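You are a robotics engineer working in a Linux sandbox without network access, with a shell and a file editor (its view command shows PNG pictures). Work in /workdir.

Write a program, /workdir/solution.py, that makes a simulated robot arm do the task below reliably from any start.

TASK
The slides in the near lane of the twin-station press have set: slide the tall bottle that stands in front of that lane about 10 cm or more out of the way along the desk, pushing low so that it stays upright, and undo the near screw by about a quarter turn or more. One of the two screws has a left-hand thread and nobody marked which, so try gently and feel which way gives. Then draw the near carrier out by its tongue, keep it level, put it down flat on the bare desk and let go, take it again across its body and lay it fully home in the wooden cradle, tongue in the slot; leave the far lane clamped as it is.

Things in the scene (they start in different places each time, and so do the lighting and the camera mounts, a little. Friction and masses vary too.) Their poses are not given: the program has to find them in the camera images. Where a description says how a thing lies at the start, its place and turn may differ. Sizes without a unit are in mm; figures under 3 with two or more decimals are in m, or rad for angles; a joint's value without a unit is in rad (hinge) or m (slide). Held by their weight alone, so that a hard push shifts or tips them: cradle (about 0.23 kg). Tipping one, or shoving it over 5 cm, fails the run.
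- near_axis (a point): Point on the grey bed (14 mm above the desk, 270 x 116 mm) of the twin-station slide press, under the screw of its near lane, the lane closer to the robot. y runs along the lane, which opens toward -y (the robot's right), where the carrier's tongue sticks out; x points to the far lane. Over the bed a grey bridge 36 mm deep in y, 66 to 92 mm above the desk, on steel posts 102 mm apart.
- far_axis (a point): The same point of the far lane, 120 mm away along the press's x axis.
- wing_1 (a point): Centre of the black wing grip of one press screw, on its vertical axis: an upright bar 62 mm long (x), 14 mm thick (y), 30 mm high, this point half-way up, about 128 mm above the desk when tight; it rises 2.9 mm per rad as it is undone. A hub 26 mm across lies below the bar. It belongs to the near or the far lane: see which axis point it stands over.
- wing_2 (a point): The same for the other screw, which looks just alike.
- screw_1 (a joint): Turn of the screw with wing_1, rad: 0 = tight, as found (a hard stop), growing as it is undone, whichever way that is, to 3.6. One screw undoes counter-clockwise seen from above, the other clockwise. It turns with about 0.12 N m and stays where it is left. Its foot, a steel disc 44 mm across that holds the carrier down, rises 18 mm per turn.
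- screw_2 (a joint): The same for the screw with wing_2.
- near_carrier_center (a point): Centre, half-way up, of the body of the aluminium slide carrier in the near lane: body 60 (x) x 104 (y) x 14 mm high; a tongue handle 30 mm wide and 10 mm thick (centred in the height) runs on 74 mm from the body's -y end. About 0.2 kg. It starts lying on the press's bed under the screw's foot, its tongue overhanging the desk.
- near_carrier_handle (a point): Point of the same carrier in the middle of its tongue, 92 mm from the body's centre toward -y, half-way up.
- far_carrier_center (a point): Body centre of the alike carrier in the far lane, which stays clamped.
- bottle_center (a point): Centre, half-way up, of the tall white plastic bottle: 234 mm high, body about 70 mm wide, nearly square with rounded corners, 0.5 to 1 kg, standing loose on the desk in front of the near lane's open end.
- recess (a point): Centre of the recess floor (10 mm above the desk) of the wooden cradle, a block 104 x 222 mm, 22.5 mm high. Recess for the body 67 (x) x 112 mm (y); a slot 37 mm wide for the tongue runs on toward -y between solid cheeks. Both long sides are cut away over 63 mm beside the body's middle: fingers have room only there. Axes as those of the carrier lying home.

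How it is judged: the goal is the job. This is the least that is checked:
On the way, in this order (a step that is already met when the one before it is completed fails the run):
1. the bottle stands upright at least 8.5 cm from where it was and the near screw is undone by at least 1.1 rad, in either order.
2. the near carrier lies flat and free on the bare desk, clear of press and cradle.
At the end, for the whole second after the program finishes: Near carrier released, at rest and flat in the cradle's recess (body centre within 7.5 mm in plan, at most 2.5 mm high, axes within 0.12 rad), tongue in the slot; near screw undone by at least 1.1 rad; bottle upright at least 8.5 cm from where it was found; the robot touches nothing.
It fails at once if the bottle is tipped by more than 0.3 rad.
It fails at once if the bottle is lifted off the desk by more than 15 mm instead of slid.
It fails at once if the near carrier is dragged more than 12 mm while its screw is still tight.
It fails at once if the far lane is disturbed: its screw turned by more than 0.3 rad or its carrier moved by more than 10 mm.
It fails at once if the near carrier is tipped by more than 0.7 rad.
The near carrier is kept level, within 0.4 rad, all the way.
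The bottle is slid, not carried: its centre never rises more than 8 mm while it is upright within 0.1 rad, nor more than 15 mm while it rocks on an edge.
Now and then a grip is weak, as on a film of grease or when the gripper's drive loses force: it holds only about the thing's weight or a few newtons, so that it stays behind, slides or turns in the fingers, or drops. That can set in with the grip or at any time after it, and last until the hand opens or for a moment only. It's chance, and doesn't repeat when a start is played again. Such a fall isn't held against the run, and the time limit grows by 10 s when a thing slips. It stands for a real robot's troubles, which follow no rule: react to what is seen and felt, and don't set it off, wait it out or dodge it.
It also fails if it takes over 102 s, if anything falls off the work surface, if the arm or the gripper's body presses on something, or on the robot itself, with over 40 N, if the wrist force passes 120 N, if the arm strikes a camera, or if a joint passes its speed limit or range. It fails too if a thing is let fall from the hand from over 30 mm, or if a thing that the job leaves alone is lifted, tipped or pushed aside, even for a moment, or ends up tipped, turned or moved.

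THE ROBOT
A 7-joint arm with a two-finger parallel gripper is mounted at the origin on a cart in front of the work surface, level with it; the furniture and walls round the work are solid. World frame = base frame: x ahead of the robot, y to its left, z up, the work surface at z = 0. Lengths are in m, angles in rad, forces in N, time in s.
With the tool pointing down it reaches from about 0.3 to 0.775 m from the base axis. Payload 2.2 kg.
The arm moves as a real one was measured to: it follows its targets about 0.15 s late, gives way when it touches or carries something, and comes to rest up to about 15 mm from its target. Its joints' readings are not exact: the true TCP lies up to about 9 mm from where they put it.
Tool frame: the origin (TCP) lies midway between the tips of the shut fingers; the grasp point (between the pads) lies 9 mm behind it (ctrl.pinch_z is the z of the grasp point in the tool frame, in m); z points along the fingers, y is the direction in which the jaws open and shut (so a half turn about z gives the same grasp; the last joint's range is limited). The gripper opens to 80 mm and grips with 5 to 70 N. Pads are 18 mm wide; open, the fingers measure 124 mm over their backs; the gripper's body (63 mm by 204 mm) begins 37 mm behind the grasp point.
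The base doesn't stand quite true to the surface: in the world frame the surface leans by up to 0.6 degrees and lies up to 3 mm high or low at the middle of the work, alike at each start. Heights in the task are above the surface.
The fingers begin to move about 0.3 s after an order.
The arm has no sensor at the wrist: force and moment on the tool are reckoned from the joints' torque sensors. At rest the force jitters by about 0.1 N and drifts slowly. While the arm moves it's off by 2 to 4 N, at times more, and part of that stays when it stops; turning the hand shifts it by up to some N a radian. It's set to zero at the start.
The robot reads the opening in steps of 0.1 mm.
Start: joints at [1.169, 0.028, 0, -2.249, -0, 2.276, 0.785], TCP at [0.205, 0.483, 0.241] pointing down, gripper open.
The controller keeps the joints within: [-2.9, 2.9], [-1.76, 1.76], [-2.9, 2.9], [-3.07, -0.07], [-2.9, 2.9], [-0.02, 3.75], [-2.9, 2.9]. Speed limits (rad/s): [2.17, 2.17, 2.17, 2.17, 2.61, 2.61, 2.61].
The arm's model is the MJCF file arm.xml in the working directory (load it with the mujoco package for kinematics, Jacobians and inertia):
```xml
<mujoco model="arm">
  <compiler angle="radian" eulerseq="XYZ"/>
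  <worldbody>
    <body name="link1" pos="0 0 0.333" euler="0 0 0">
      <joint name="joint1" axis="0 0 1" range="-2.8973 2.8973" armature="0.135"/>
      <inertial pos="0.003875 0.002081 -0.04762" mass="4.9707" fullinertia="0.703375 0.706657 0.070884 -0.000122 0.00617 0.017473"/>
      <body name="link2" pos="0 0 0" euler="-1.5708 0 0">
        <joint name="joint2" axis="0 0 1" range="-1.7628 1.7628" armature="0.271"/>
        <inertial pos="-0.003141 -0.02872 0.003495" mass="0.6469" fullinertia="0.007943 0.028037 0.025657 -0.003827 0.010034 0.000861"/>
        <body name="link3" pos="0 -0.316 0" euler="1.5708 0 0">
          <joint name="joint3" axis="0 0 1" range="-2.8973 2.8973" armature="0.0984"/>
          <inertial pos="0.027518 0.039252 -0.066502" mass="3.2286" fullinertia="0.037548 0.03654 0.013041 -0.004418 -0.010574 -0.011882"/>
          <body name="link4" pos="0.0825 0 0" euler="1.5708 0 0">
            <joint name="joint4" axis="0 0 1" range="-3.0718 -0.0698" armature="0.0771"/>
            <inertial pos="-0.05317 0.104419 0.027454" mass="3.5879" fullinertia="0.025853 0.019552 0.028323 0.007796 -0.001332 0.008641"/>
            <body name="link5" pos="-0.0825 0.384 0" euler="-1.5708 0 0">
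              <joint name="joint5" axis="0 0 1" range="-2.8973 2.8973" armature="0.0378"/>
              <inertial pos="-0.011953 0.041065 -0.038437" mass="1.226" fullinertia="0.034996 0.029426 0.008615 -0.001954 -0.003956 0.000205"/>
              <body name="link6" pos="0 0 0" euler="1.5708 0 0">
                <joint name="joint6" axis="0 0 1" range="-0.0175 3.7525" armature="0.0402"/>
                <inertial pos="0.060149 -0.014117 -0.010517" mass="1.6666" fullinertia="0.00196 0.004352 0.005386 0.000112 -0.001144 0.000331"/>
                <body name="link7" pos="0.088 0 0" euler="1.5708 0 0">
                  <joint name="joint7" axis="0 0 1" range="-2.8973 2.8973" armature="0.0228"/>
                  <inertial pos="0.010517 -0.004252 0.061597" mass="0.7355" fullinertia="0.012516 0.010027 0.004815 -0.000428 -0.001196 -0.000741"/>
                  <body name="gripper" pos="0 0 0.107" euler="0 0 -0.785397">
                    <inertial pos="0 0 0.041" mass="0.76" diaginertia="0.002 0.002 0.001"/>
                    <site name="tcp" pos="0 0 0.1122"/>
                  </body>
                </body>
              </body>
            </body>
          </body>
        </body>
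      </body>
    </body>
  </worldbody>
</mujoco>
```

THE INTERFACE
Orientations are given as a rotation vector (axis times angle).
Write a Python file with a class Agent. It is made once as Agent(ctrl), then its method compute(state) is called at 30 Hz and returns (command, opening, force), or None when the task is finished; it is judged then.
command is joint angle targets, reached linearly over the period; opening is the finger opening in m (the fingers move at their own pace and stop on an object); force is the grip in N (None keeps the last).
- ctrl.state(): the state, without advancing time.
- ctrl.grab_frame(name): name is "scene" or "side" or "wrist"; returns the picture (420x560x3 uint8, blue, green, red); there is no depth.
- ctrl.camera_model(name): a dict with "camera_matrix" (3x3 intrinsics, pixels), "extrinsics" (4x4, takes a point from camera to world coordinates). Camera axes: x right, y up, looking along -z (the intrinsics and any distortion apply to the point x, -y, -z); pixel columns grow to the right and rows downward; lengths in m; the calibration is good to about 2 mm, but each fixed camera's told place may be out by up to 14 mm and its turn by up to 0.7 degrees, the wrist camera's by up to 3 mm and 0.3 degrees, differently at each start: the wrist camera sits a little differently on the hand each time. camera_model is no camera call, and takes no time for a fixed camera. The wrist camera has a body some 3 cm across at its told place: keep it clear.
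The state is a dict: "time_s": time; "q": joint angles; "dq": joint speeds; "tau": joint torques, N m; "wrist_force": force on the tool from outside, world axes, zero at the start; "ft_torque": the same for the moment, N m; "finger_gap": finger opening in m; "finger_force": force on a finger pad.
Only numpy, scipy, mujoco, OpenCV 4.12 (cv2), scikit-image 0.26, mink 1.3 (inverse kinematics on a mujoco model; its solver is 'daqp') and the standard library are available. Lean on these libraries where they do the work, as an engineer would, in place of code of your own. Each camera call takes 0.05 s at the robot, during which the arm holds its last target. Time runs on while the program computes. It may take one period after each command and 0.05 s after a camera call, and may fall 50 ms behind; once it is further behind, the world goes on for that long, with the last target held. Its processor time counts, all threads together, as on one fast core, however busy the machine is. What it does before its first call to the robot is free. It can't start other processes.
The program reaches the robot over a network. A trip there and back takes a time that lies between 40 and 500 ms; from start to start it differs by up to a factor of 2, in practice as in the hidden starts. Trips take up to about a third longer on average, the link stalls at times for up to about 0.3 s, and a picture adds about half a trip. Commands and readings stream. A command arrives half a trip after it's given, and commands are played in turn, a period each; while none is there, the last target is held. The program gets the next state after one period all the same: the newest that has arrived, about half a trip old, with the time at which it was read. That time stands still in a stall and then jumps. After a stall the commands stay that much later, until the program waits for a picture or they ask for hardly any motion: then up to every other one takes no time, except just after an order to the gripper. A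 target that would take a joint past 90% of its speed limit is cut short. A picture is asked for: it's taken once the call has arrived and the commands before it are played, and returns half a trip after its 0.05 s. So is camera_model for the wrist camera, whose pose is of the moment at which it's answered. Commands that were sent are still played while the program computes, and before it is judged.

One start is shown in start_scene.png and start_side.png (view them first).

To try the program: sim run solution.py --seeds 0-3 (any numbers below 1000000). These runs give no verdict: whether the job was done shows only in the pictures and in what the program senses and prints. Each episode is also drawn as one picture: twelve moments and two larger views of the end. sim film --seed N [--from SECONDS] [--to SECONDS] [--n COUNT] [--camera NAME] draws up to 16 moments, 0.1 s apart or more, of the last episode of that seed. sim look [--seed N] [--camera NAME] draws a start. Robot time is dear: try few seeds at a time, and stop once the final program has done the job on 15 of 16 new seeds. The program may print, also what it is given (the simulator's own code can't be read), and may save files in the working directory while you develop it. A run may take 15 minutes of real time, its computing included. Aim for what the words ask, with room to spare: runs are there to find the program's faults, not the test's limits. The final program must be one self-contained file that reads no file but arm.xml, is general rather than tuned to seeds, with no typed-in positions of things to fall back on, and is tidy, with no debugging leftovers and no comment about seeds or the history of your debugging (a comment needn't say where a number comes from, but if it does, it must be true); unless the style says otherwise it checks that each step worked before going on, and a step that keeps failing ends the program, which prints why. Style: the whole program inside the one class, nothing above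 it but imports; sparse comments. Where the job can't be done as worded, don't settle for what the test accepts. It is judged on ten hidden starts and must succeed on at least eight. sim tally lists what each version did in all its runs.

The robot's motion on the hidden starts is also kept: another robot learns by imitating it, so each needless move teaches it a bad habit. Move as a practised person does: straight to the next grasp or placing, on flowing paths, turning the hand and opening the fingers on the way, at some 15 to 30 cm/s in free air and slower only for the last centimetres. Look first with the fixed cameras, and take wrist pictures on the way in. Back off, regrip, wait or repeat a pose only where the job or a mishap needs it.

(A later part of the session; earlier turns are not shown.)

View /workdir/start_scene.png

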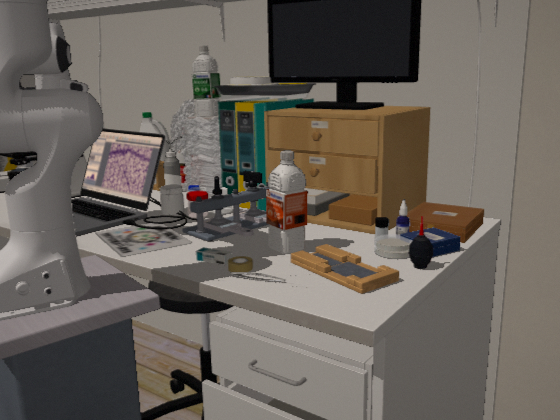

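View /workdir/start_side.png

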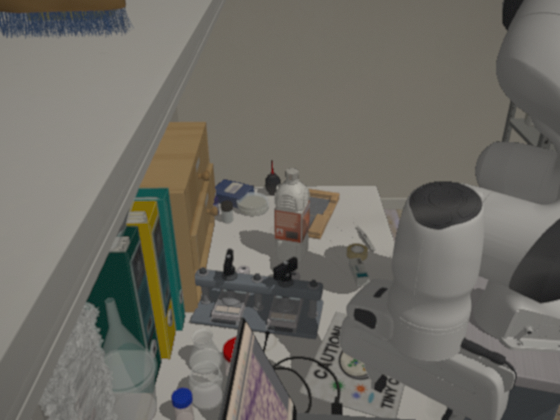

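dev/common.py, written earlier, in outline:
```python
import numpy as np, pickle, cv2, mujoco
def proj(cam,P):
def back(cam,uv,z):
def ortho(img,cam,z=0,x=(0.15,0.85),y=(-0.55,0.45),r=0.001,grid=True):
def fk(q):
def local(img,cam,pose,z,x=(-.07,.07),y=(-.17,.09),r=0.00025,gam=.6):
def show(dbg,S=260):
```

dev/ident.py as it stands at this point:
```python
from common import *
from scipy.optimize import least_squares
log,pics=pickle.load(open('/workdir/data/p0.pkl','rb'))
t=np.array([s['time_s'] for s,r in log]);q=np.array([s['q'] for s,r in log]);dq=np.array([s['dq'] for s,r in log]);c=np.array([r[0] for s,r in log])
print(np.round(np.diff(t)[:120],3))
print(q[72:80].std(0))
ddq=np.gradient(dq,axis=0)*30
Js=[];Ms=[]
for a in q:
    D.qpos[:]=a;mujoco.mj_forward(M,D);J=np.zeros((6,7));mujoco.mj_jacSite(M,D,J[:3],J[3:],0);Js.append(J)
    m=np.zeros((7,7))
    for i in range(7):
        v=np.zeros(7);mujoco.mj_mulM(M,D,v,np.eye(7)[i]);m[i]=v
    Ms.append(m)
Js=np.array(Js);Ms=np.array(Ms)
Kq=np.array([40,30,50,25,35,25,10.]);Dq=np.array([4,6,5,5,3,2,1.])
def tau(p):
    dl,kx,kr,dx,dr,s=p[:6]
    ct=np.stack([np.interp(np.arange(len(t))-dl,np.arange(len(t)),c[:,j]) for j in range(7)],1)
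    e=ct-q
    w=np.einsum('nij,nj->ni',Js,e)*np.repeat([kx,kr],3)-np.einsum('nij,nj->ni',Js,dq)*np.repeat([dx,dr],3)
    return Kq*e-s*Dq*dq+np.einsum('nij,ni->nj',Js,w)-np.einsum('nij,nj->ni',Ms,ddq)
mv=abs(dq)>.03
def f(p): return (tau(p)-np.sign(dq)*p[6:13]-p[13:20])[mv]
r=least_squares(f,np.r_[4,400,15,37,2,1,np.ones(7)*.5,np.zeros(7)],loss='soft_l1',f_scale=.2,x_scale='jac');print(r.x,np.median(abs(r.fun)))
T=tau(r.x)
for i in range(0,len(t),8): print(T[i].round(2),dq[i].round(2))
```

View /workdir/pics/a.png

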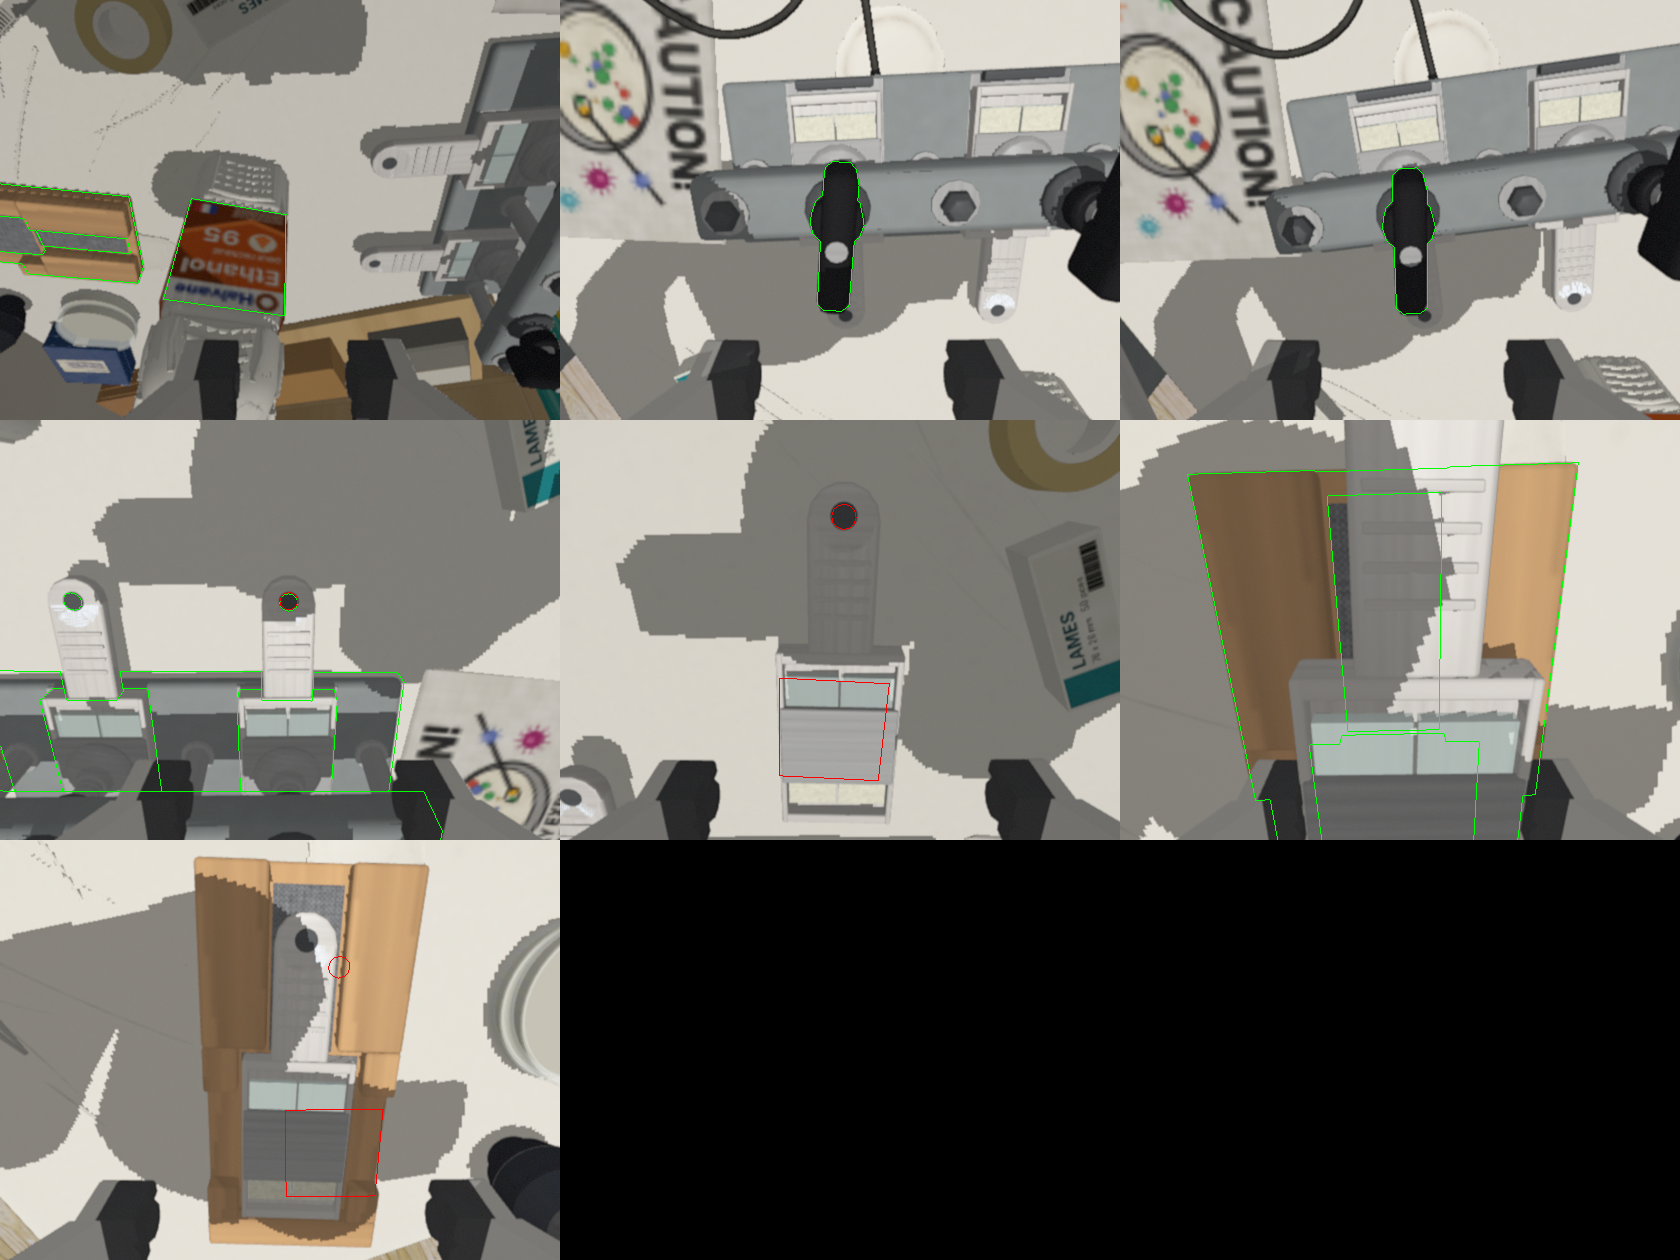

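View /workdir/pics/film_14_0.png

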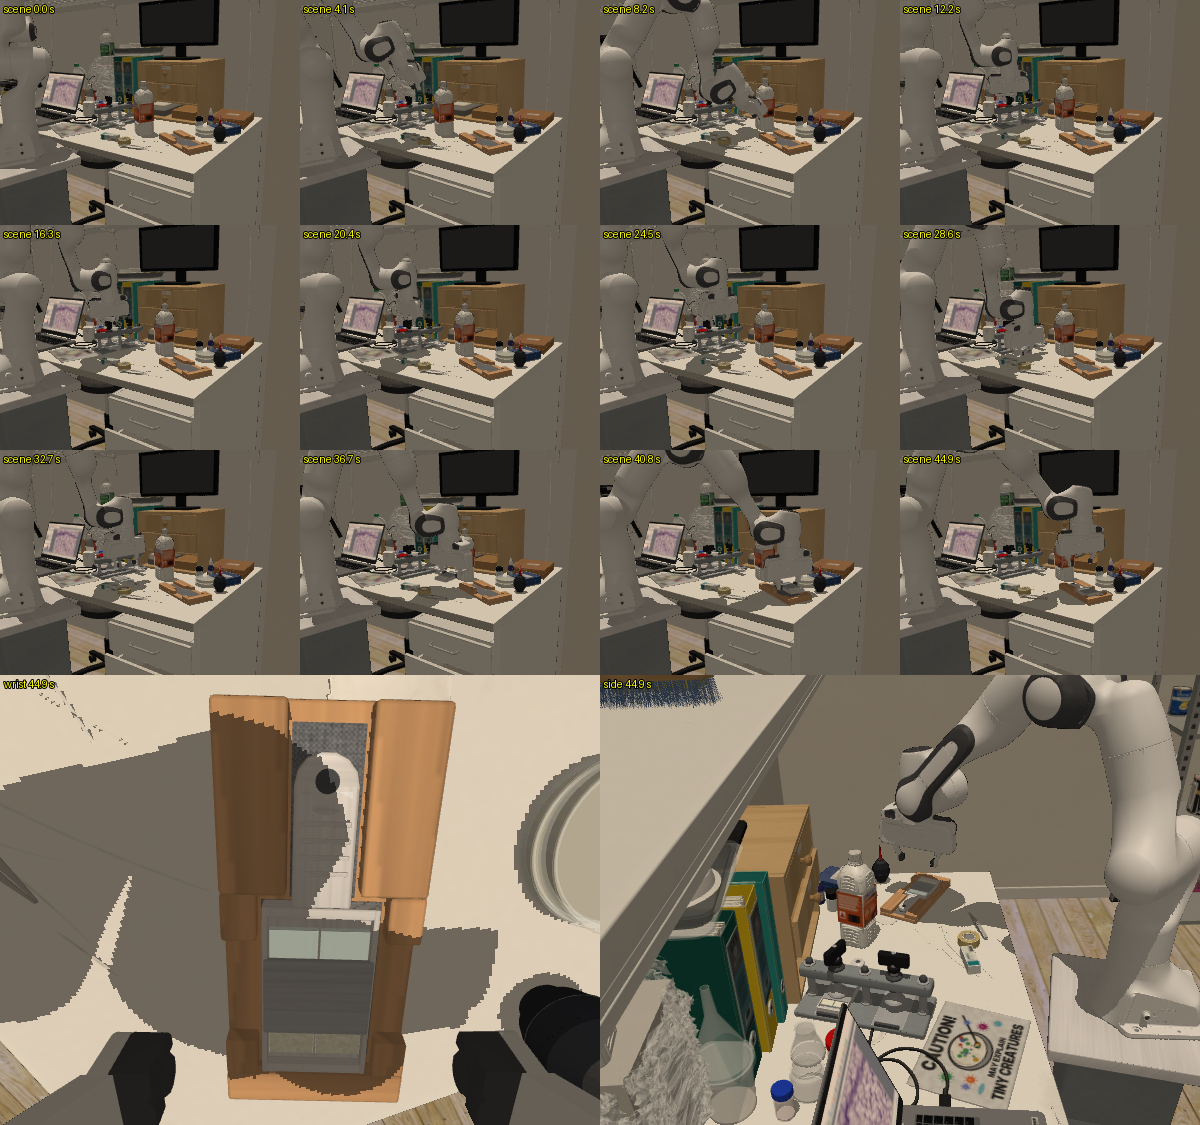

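```bash
cd /workdir; cat > dev/ident.py <<'E'
from common import *
from scipy.optimize import least_squares
logs=[pickle.load(open('/workdir/data/p0.pkl','rb'))[0],pickle.load(open('/workdir/data/r0.pkl','rb'))['log']]
wins=[(0,.4,2.7),(0,3,4.5),(0,4.85,6.8),(0,7.2,9.2),(0,9.55,11.55),(0,11.9,14),(1,.7,3.8),(1,4.2,5.75),(1,8.0,10.),(1,10.7,12.),(1,13.8,14.6),(1,14.9,16.3),(1,22.7,24),(1,25.05,26.85),(1,31.1,31.75),(1,32.6,33.2),(1,42.2,43.2)]
S=[]
for l,a,b in wins:
    L=[x for x in logs[l] if a<=x[0]['time_s']<=b]
    t=np.array([x[0]['time_s'] for x in L]);g=lambda k:np.array([x[0][k] for x in L]);q,dq,ta=g('q'),g('dq'),g('tau');c=np.array([x[1][0] for x in L])
    tk=np.arange(len(t))/30;tk+=np.median(t-tk)
    ddq=np.stack([(np.interp(t+.04,t,dq[:,j])-np.interp(t-.04,t,dq[:,j]))/.08 for j in range(7)],1)
    Js=[];I=[];G=[]
    for x,v,w in zip(q,dq,ddq):
        D.qpos[:]=x;D.qvel[:]=v;mujoco.mj_forward(M,D);J=np.zeros((6,7));mujoco.mj_jacSite(M,D,J[:3],J[3:],0);Js.append(J)
        o=np.zeros(7);mujoco.mj_mulM(M,D,o,w);I.append(o);G.append(D.qfrc_bias.copy())
    S.append(dict(t=t,tk=tk,q=q,dq=dq,c=c,J=np.array(Js),I=np.array(I),res=ta-np.array(G),ddq=ddq))
cat=lambda k:np.concatenate([s[k] for s in S]);q,dq,J,I,res,ddq=map(cat,('q','dq','J','I','res','ddq'))
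def err(dl): return np.concatenate([np.stack([np.interp(s['t']-d,s['tk'],s['c'][:,j]) for j in range(7)],1) for s,d in zip(S,dl)])-q
mv=abs(dq)>.025;mv[:,4]=False;n=len(S)
if __name__=='__main__':
    f=lambda p:(err(p[:n])-dq*p[n:n+7]-np.sign(dq)*p[n+7:n+14]-p[n+14:n+21]-I*p[n+21:n+28])[mv]
    r=least_squares(f,np.r_[np.ones(n)*.15,np.ones(7)*.15,np.zeros(21)],loss='soft_l1',f_scale=.003);print('indep',np.sqrt(np.mean(r.fun**2)),np.median(abs(r.fun)));print(r.x[:n]);print(r.x[n:].reshape(-1,7))
    def f2(p):
        e=err(p[:n]);Kq,Dq,F,B=p[n:n+28].reshape(4,7);kx,kr,dx,dr=p[n+28:]
        K=np.diag(Kq)+np.einsum('nij,i,nik->njk',J,np.repeat([kx,kr],3),J);Dm=np.diag(Dq)+np.einsum('nij,i,nik->njk',J,np.repeat([dx,dr],3),J)
        t=np.einsum('nij,nj->ni',K,e)-np.einsum('nij,nj->ni',Dm,dq)-I-F*np.sign(dq)-B
        return np.r_[(t/np.einsum('nii->ni',K))[mv],(p-p0)[n:]/(abs(p0[n:])+.5)*.002]
    p0=np.r_[r.x[:n],40,30,50,25,35,25,10,4,6,5,5,3,2,1,np.ones(7)*.6,np.zeros(7),400,15,37,2]
    r=least_squares(f2,p0,loss='soft_l1',f_scale=.003,x_scale='jac');print('hybrid',np.sqrt(np.mean(r.fun**2)),np.median(abs(r.fun)));print(r.x[:n]);print(r.x[n:n+28].reshape(-1,7),r.x[n+28:])
E
python dev/ident.py; python - <<'E'
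import sys;sys.path.insert(0,'/workdir/dev')
from common import *
L=pickle.load(open('/workdir/data/r0.pkl','rb'))['log']
for st,r,*_ in [x for x in L if 25<x[0]['time_s']<26.9 or 13.8<x[0]['time_s']<16.2][::3]:
    D.qpos[:]=st['q'];mujoco.mj_forward(M,D)
    print('%.2f'%st['time_s'],((r[0]-st['q'])*1000)[[1,3,5]].round(0),st['dq'][[1,3,5]].round(2),(st['tau']-D.qfrc_bias).round(2))
E
```

```text
indep 0.03707261743541273 0.004416757660634344
[0.2587 0.2228 0.2418 0.226  0.2184 0.2396 0.2603 0.253  0.2321 0.177  0.2115 0.1788 0.4113 0.2056 0.2755 0.2272 0.2025]
[[ 0.0855  0.1234  0.628   0.1485 -0.3748  0.101   0.1084]
 [ 0.0103  0.0161 -0.0042  0.012   0.4352  0.0349  0.0207]
 [ 0.0003 -0.0076  0.0118  0.0025 -0.4799  0.0018  0.0091]
 [ 0.0029  0.0089 -0.0047 -0.0041 -0.1238 -0.1873  0.0744]]
hybrid 0.02761616508151902 0.0013209954079199185
[0.2275 0.1944 0.1817 0.1903 0.193  0.175  0.2156 0.2203 0.1857 0.1902 0.2    0.1893 0.3496 0.1931 0.2335 0.1961 0.1951]
[[31.5436 36.2922 56.1381 10.5857 35.     28.3014  2.2162]
 [ 6.6783  6.2892  5.237   3.809   3.      4.0461  0.2608]
 [ 0.6554  0.8607  0.6042  0.6317  0.6     0.9962  0.0688]
 [ 0.0029 -0.9619 -0.102   0.3562 -0.      0.0572  0.0117]] [449.8649   1.092   34.1194   0.3003]
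13.81 [-24. -22.  18.] [ 0.   -0.02 -0.  ] [-0.47 -3.04  0.16  0.49 -0.12  1.12 -0.03]
13.91 [-51. -21.  -6.] [-0.  0. -0.] [-0.68 -2.96 -0.    0.43 -0.16  1.16 -0.07]
14.01 [-96. -18. -52.] [-0. -0.  0.] [-0.75 -3.01  0.01  0.45 -0.13  1.11 -0.06]
14.11 [-143.  -10. -104.] [-0.04 -0.   -0.  ] [-0.93 -4.82 -0.15  1.55 -0.14  1.15 -0.11]
14.21 [-169.   -1. -148.] [-0.2 -0.   0. ] [-1.2  -6.96 -0.35  2.97 -0.17  0.19 -0.18]
14.32 [-151.    3. -158.] [-0.43  0.02 -0.3 ] [-1.38 -6.62 -0.39  3.47 -0.17 -0.4  -0.28]
14.39 [-115.   -1. -127.] [-0.54  0.04 -0.49] [-1.03 -4.78 -0.02  2.72 -0.1  -0.41 -0.3 ]
14.52 [-46.  -6. -63.] [-0.49  0.   -0.46] [-1.08  0.08 -0.07  0.27 -0.24 -0.63 -0.49]
14.61 [ -9.  -4. -30.] [-0.26 -0.01 -0.26] [-0.85  1.84  0.25 -1.28 -0.13 -0.58 -0.46]
14.72 [  7.   3. -19.] [ 0.01 -0.04  0.  ] [-1.36 -0.31 -0.22  0.01 -0.37 -0.46 -0.5 ]
15.04 [15.  8. -7.] [-0. -0.  0.] [-1.   -1.44  0.18  1.38 -0.26 -0.13 -0.48]
15.14 [39.  6. 16.] [0. 0. 0.] [-1.04 -1.35  0.16  1.44 -0.27 -0.07 -0.46]
15.23 [69.  4. 47.] [ 0.02  0.   -0.  ] [-0.79 -0.22  0.38  0.83 -0.29 -0.06 -0.47]
15.34 [97.  2. 82.] [ 0.12  0.   -0.  ] [-0.43  0.66  0.68  0.25 -0.26  0.59 -0.46]
15.44 [112.   2. 115.] [ 0.23 -0.    0.08] [-0.43  0.04  0.64  0.96 -0.18  1.64 -0.41]
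15.54 [110.   3. 126.] [ 0.33 -0.    0.27] [-0.16 -0.21  0.81  0.85 -0.1   1.71 -0.41]
15.64 [ 90.   5. 112.] [0.38 0.   0.36] [-0.33 -0.75  0.55 -0.26 -0.3   0.8  -0.57]
15.74 [55.  6. 79.] [ 0.36 -0.    0.37] [-0.49 -1.69  0.3   0.73 -0.37  1.02 -0.52]
15.85 [21.  7. 43.] [ 0.25 -0.    0.29] [-0.59 -3.36  0.03  3.19 -0.33  1.71 -0.46]
15.93 [ 4.  6. 26.] [0.15 0.   0.19] [-1.19 -3.77 -0.61  3.48 -0.49  1.52 -0.49]
16.05 [-7.  2. 16.] [-0.    0.03  0.01] [-1.06 -2.79 -0.59  2.9  -0.42  1.5  -0.47]
16.14 [-9. -4. 19.] [ 0.    0.03 -0.  ] [-1.13 -2.52 -0.8   2.26 -0.41  1.42 -0.46]
25.06 [  5. -17.  51.] [ 0.   -0.    0.01] [ 3.92 -1.61  3.65  0.5   0.52  1.58  0.07]
25.16 [ 42. -22.  93.] [-0. -0.  0.] [ 3.84 -1.71  3.66  0.53  0.55  1.58  0.1 ]
25.27 [ 96. -24. 149.] [ 0.   -0.03  0.04] [ 4.17 -0.63  3.76 -0.04  0.53  1.59  0.08]
25.35 [155. -17. 200.] [ 0.08 -0.09  0.19] [ 4.36  1.41  3.76 -0.86  0.46  1.5   0.12]
25.47 [195.   6. 216.] [ 0.33 -0.14  0.48] [ 5.38  2.53  4.5  -0.78  0.36  1.39  0.12]
25.57 [210.  31. 210.] [ 0.55 -0.08  0.62] [5.49 1.   4.72 0.5  0.21 1.64 0.11]
25.67 [189.  46. 177.] [0.66 0.   0.66] [ 4.83 -0.63  4.08  1.22  0.05  1.46  0.08]
25.76 [152.  54. 133.] [0.64 0.05 0.6 ] [ 4.47 -1.97  3.79  2.72 -0.05  1.52  0.11]
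25.86 [106.  51.  90.] [0.57 0.15 0.45] [ 4.15 -3.57  3.32  3.88 -0.19  2.03  0.11]
25.97 [56. 36. 53.] [0.4  0.18 0.26] [ 5.02 -3.37  4.39  2.34 -0.34  1.47  0.08]
26.06 [27. 23. 34.] [0.25 0.15 0.14] [ 4.72 -2.44  4.06  1.72 -0.38  1.43  0.06]
26.16 [ 9. 12. 22.] [0.12 0.09 0.06] [ 5.38 -2.51  4.86  1.78 -0.51  1.54  0.01]
26.26 [ 4.  5. 18.] [ 0.01  0.05 -0.  ] [ 5.37 -2.35  4.71  2.27 -0.52  1.69 -0.02]
26.36 [ 6.  0. 15.] [0.   0.02 0.  ] [ 5.36 -2.21  4.79  2.28 -0.53  1.62 -0.09]
26.46 [ 7. -2. 13.] [ 0.  0. -0.] [ 5.44 -1.96  4.93  2.35 -0.57  1.64 -0.11]
26.56 [ 9. -4. 11.] [ 0.01 -0.   -0.  ] [ 5.48 -1.47  4.96  1.74 -0.57  1.34 -0.11]
26.67 [ 8. -6.  8.] [0.03 0.   0.  ] [ 5.51 -1.67  5.    1.55 -0.59  1.27 -0.17]
26.76 [ 5. -8.  6.] [ 0.04 -0.    0.  ] [ 5.56 -1.78  5.18  1.1  -0.62  1.11 -0.18]
26.87 [ -1. -10.   4.] [ 0.04 -0.   -0.  ] [ 5.7  -1.95  5.46  1.13 -0.67  1.04 -0.18]
```

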